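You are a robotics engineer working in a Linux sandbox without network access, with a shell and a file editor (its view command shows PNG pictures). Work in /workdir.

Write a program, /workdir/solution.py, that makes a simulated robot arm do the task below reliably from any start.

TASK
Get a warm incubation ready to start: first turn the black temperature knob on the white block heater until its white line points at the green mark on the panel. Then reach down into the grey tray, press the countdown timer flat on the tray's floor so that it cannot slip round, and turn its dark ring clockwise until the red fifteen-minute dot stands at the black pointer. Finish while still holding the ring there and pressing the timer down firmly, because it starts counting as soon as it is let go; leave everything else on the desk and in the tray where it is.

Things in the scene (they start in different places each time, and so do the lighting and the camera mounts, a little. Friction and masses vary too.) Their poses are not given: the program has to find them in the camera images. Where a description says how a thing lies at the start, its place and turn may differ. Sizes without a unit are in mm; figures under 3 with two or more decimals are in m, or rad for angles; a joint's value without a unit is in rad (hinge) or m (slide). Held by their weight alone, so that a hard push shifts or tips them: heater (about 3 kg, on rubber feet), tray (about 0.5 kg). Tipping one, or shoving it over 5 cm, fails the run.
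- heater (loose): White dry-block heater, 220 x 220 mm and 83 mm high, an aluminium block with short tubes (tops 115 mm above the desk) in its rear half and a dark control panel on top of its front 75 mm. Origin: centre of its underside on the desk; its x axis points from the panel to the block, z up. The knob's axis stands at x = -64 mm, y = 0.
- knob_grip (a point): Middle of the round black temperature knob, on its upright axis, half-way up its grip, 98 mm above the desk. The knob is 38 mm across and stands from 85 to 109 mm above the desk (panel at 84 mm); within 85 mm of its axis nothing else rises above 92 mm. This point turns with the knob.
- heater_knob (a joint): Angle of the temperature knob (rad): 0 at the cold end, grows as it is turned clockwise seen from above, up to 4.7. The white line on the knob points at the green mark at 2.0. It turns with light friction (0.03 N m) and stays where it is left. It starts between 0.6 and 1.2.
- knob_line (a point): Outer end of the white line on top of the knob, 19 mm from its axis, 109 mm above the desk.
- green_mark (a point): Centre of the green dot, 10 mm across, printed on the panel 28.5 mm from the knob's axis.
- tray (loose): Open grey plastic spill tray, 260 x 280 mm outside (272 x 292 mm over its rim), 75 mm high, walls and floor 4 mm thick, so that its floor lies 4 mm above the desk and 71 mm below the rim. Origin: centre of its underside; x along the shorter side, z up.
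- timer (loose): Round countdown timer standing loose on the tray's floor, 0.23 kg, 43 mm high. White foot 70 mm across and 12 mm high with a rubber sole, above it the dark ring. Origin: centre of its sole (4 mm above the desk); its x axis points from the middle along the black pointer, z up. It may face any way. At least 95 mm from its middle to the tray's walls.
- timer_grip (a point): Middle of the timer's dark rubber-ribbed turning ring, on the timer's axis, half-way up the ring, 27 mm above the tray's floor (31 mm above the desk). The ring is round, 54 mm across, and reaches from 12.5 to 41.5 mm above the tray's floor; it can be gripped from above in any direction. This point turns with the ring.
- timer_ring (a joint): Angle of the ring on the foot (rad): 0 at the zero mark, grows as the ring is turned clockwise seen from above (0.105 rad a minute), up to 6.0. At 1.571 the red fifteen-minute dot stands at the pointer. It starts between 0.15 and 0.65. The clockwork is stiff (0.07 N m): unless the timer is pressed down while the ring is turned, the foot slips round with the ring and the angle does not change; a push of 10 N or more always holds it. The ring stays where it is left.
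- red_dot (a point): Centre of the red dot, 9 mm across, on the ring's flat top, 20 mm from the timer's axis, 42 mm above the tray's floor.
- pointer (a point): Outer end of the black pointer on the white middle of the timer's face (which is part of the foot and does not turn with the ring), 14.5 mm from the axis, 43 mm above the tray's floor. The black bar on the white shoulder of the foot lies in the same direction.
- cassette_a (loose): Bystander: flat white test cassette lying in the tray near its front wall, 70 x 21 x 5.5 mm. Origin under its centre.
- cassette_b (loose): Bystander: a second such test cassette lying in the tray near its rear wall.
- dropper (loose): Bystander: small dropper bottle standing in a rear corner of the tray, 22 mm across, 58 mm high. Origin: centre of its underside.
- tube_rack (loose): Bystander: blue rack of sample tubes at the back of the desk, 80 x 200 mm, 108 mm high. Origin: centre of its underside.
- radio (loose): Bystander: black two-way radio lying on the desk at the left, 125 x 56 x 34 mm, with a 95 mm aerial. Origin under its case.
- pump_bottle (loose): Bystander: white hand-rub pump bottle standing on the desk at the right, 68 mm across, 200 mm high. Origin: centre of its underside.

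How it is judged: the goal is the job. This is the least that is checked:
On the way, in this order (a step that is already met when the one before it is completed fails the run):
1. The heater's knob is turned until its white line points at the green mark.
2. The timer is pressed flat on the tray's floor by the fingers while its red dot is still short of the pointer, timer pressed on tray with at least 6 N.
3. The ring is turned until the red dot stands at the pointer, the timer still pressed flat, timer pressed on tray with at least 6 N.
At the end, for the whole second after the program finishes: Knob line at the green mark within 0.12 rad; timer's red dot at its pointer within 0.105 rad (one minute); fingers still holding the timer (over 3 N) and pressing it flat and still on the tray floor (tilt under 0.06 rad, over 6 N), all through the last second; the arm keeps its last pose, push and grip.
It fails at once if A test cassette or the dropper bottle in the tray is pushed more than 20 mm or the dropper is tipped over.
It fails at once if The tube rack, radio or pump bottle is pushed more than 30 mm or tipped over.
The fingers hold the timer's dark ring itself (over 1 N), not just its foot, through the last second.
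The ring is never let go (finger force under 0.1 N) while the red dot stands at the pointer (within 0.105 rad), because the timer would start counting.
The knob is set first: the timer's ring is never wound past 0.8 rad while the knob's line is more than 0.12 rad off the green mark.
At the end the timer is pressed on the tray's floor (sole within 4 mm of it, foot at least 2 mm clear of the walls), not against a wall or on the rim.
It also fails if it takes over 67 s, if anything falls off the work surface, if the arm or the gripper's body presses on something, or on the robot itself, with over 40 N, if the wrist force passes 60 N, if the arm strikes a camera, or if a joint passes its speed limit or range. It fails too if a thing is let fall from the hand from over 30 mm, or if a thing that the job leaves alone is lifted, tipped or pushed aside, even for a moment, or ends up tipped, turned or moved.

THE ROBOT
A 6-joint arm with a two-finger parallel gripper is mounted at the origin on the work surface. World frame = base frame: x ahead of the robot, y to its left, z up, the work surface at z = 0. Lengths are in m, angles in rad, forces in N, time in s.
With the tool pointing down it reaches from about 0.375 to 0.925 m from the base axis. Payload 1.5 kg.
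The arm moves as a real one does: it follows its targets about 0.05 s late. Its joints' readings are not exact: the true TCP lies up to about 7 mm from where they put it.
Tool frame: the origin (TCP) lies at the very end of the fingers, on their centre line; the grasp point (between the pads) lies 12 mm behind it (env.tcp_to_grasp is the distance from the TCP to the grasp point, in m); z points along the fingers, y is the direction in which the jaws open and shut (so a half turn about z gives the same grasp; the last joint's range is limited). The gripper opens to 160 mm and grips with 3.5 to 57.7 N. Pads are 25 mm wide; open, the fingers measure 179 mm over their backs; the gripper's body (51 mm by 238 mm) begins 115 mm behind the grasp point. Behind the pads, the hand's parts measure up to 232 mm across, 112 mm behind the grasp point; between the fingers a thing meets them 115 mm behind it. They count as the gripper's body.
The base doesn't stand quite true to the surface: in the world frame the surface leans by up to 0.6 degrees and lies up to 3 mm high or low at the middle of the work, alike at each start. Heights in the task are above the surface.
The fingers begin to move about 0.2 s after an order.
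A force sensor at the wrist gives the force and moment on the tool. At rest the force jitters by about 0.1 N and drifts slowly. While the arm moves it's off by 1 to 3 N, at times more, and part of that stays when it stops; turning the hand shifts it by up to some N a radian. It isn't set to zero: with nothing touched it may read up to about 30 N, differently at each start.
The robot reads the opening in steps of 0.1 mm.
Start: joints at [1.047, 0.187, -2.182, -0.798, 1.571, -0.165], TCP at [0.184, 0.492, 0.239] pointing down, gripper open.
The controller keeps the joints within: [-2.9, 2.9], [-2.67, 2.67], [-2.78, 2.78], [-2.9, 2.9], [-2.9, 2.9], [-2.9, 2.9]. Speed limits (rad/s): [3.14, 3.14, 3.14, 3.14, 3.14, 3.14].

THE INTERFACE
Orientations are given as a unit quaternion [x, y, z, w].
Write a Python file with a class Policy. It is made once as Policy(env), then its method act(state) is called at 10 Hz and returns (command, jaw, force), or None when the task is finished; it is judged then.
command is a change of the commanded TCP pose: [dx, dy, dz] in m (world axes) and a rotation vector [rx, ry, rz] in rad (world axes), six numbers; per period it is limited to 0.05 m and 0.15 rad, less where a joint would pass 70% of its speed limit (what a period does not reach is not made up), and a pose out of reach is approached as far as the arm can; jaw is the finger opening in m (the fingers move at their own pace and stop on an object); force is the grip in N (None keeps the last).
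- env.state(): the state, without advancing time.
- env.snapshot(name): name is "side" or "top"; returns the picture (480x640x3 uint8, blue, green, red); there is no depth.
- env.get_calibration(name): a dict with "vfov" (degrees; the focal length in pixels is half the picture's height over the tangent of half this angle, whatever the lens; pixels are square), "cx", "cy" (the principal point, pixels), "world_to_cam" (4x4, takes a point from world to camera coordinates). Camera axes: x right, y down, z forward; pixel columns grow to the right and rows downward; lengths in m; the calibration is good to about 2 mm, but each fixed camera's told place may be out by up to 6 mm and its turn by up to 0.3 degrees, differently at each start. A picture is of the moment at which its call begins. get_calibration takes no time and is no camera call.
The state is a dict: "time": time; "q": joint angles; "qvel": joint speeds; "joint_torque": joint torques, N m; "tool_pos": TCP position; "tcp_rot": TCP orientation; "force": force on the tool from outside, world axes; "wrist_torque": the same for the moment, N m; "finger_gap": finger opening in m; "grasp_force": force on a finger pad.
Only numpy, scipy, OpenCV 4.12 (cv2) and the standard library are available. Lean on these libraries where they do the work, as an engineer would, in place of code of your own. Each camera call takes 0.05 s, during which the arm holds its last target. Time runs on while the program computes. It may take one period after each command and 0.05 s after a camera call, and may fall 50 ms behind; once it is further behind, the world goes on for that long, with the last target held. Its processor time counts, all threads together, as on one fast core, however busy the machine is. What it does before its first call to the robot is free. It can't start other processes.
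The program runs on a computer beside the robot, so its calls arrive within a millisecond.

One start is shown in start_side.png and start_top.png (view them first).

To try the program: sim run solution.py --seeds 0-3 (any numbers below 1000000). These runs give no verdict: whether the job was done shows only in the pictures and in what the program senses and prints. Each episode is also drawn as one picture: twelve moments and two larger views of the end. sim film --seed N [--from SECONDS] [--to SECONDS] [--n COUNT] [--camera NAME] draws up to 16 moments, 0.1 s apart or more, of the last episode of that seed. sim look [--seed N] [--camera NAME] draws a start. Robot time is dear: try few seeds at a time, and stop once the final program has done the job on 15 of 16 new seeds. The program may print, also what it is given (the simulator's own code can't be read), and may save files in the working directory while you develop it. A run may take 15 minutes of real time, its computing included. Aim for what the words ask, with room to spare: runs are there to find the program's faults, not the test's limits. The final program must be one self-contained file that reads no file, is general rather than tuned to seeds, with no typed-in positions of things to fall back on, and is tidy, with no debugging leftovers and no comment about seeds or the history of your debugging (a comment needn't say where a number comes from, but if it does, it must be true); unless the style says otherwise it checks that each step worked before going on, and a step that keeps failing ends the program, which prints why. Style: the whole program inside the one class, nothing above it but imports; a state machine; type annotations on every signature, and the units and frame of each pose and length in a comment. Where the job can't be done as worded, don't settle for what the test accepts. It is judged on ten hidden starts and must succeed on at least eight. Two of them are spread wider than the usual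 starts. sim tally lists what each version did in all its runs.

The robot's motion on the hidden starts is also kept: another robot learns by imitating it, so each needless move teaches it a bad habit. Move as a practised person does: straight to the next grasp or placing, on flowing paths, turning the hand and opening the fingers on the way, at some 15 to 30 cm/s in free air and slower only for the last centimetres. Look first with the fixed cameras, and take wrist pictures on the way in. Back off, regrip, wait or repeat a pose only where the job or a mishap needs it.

View /workdir/start_side.png

View /workdir/start_top.png

```bash
cd /workdir; ls -la; sim --help; sim run --help; sim look --help; sim film --help; python3 -V; nproc
```

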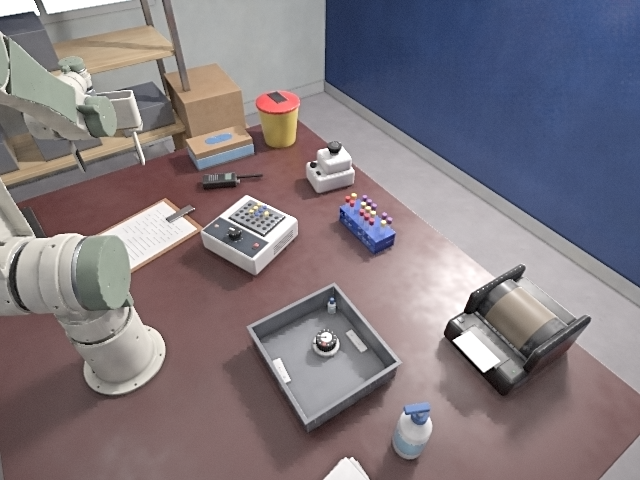

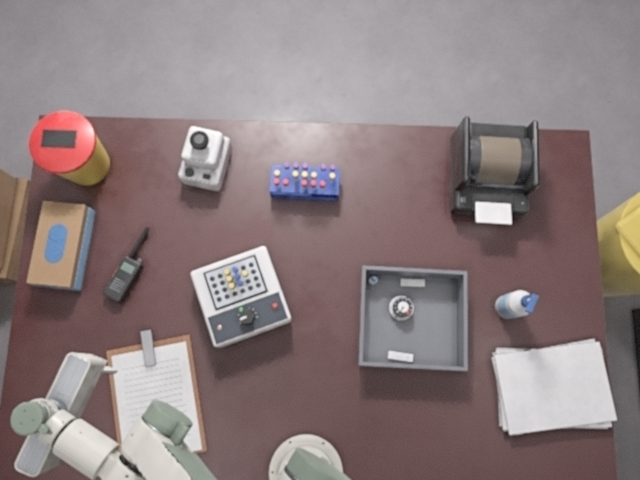

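```text
total 792
drwxr-xr-x  3 agent agent   4096 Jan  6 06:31 .
drwxr-xr-x 23 root  root    4096 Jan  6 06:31 ..
drwxr-xr-x  2 agent agent   4096 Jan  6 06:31 pics
-rw-r--r--  1 agent agent 422016 Jan  1  1970 start_side.png
-rw-r--r--  1 agent agent 372167 Jan  1  1970 start_top.png
usage: sim [-h] {run,look,film,tally} ...

positional arguments:
  {run,look,film,tally}

options:
  -h, --help            show this help message and exit
usage: sim run [-h] [--seeds SEEDS] [--film] program

positional arguments:
  program

options:
  -h, --help     show this help message and exit
  --seeds SEEDS
  --film
usage: sim look [-h] [--seed SEED] [--camera CAMERA]

options:
  -h, --help       show this help message and exit
  --seed SEED
  --camera CAMERA
usage: sim film [-h] [--seed SEED] [--from START] [--to STOP] [--n N]
                [--camera CAMERA]

options:
  -h, --help       show this help message and exit
  --seed SEED
  --from START
  --to STOP
  --n N
  --camera CAMERA
Python 3.13.15
4
```

```bash
cd /workdir; ls pics; sim look --seed 1; sim look --seed 2 --camera top; ls pics; sim tally
mkdir -p d; cat > grab.py <<'E'
import numpy as np, cv2, pickle, time
class Policy:
    def __init__(s, env):
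        s.env=env
        d={n:(env.snapshot(n),env.get_calibration(n)) for n in ('top','side')}
        d['top2']=env.snapshot('top'); d['side2']=env.snapshot('side')
        d['state']=env.state()
        print(d['top'][1],d['side'][1],d['state'],env.tcp_to_grasp,[a for a in dir(env) if a[0]!='_'])
        pickle.dump(d,open('/workdir/d/g_%d.pkl'%time.time_ns(),'wb'))
    def act(s,state): return None
E
sim run grab.py --seeds 0; ls d pics
```

```text
picture: /workdir/pics/look_1.png
picture: /workdir/pics/look_2.png
look_1.png
look_2.png
no runs yet
seed 0: ran (1.5 s)
  peaks (forces smoothed over 0.04 s; joint_speed as a share of its limit): {'wrist_N': 0.03, 'joint_speed': 0.0}
  printed:
    {'vfov': 47.869083715489296, 'cx': 315.2009324595196, 'cy': 252.92173220179163, 'world_to_cam': array([[-2.08773417e-02, -9.99781990e-01,  3.28905998e-04,
            -6.86538192e-03],
           [-9.76528422e-01,  2.03212212e-02, -2.14427819e-01,
             6.04038189e-01],
           [ 2.14374388e-01, -4.79786890e-03, -9.76739782e-01,
             1.42797841e+00],
           [ 0.00000000e+00,  0.00000000e+00,  0.00000000e+00,
             1.00000000e+00]])} {'vfov': 59.38133950264989, 'cx': 319.28579849641574, 'cy': 241.65775830313288, 'world_to_cam': array([[ 0.82737638, -0.56163476,  0.00383759, -0.50586207],
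           [-0.39997865, -0.59400073, -0.69798296,  0.29189215],
           [ 0.39429102,  0.57595966, -0.71610408,  1.10201614],
           [ 0.        ,  0.        ,  0.        ,  1.        ]])} {'time': 0.2, 'q': array([ 1.04681228,  0.18701422, -2.18153808, -0.79178062,  1.5708441 ,
           -0.16519132]), 'qvel': array([ 0.00032354,  0.0001286 , -0.00015928, -0.00060448,  0.0004785 ,
            0.00050576]), 'joint_torque': array([-1.72532489e-01, -3.40145913e+01,  2.18814410e+01, -5.01503802e+00,
           -5.20337844e-03, -7.97159192e-02]), 'tool_pos': array([0.1835103 , 0.49013769, 0.23726857]), 'tcp_rot': array([ 0.82192827,  0.56958317, -0.00271226,  0.00125316]), 'force': array([ 2.76940547,  5.4994816 , -9.34380104]), 'wrist_torque': array([ 0.13661216, -0.15882003, -0.05844987]), 'grasp_force': 0.0, 'finger_gap': 0.16} 0.0115 ['IKError', 'get_calibration', 'snapshot', 'state', 'tcp_to_grasp']
1 run
d:
g_1799217211640440167.pkl

pics:
look_1.png
look_2.png
```

View /workdir/pics/look_1.png

View /workdir/pics/look_2.png

```bash
cd /workdir; cat > v.py <<'E'
import pickle,glob,cv2,numpy as np
d=pickle.load(open(sorted(glob.glob('d/g_*'))[0],'rb'))
print(np.std(d['top'][0].astype(float)-d['top2']),np.std(d['side'][0].astype(float)-d['side2']))
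cv2.imwrite('a.png',np.hstack([d['top'][0],d['side'][0]]))
t=cv2.imread('start_top.png');s=cv2.imread('start_side.png')
def c(i,x,y,r=30): return cv2.resize(i[y-r:y+r,x-r:x+r],None,fx=9,fy=9,interpolation=cv2.INTER_CUBIC)
cv2.imwrite('b.png',np.vstack([np.hstack([c(t,247,315),c(t,402,307)]),np.hstack([c(s,236,235),c(s,326,342)])]))
E
python3 v.py
```

View /workdir/b.png

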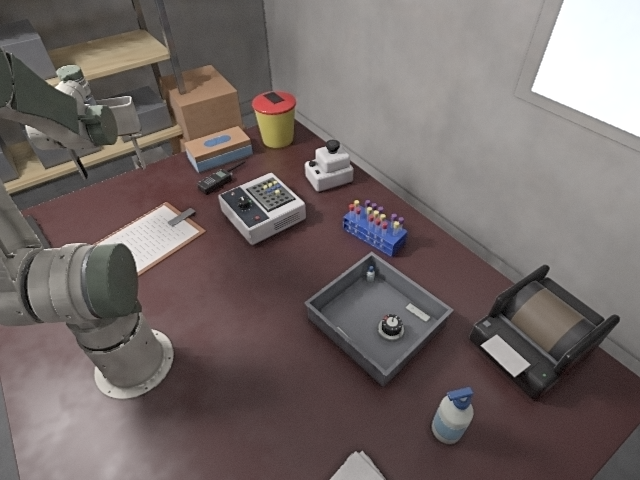

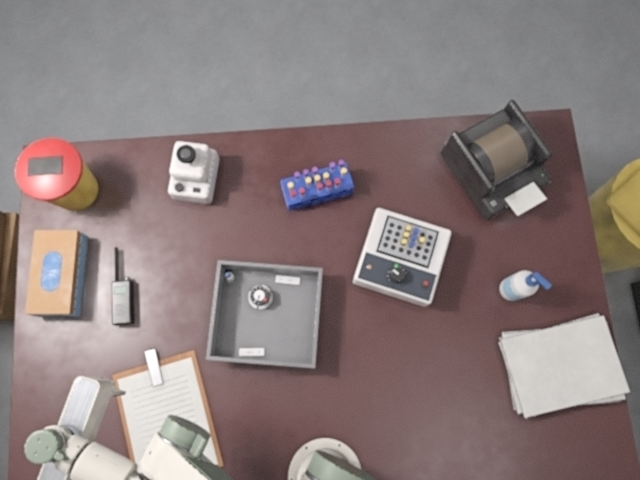

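```text
2.2681120452044228 2.1162360122597934
```

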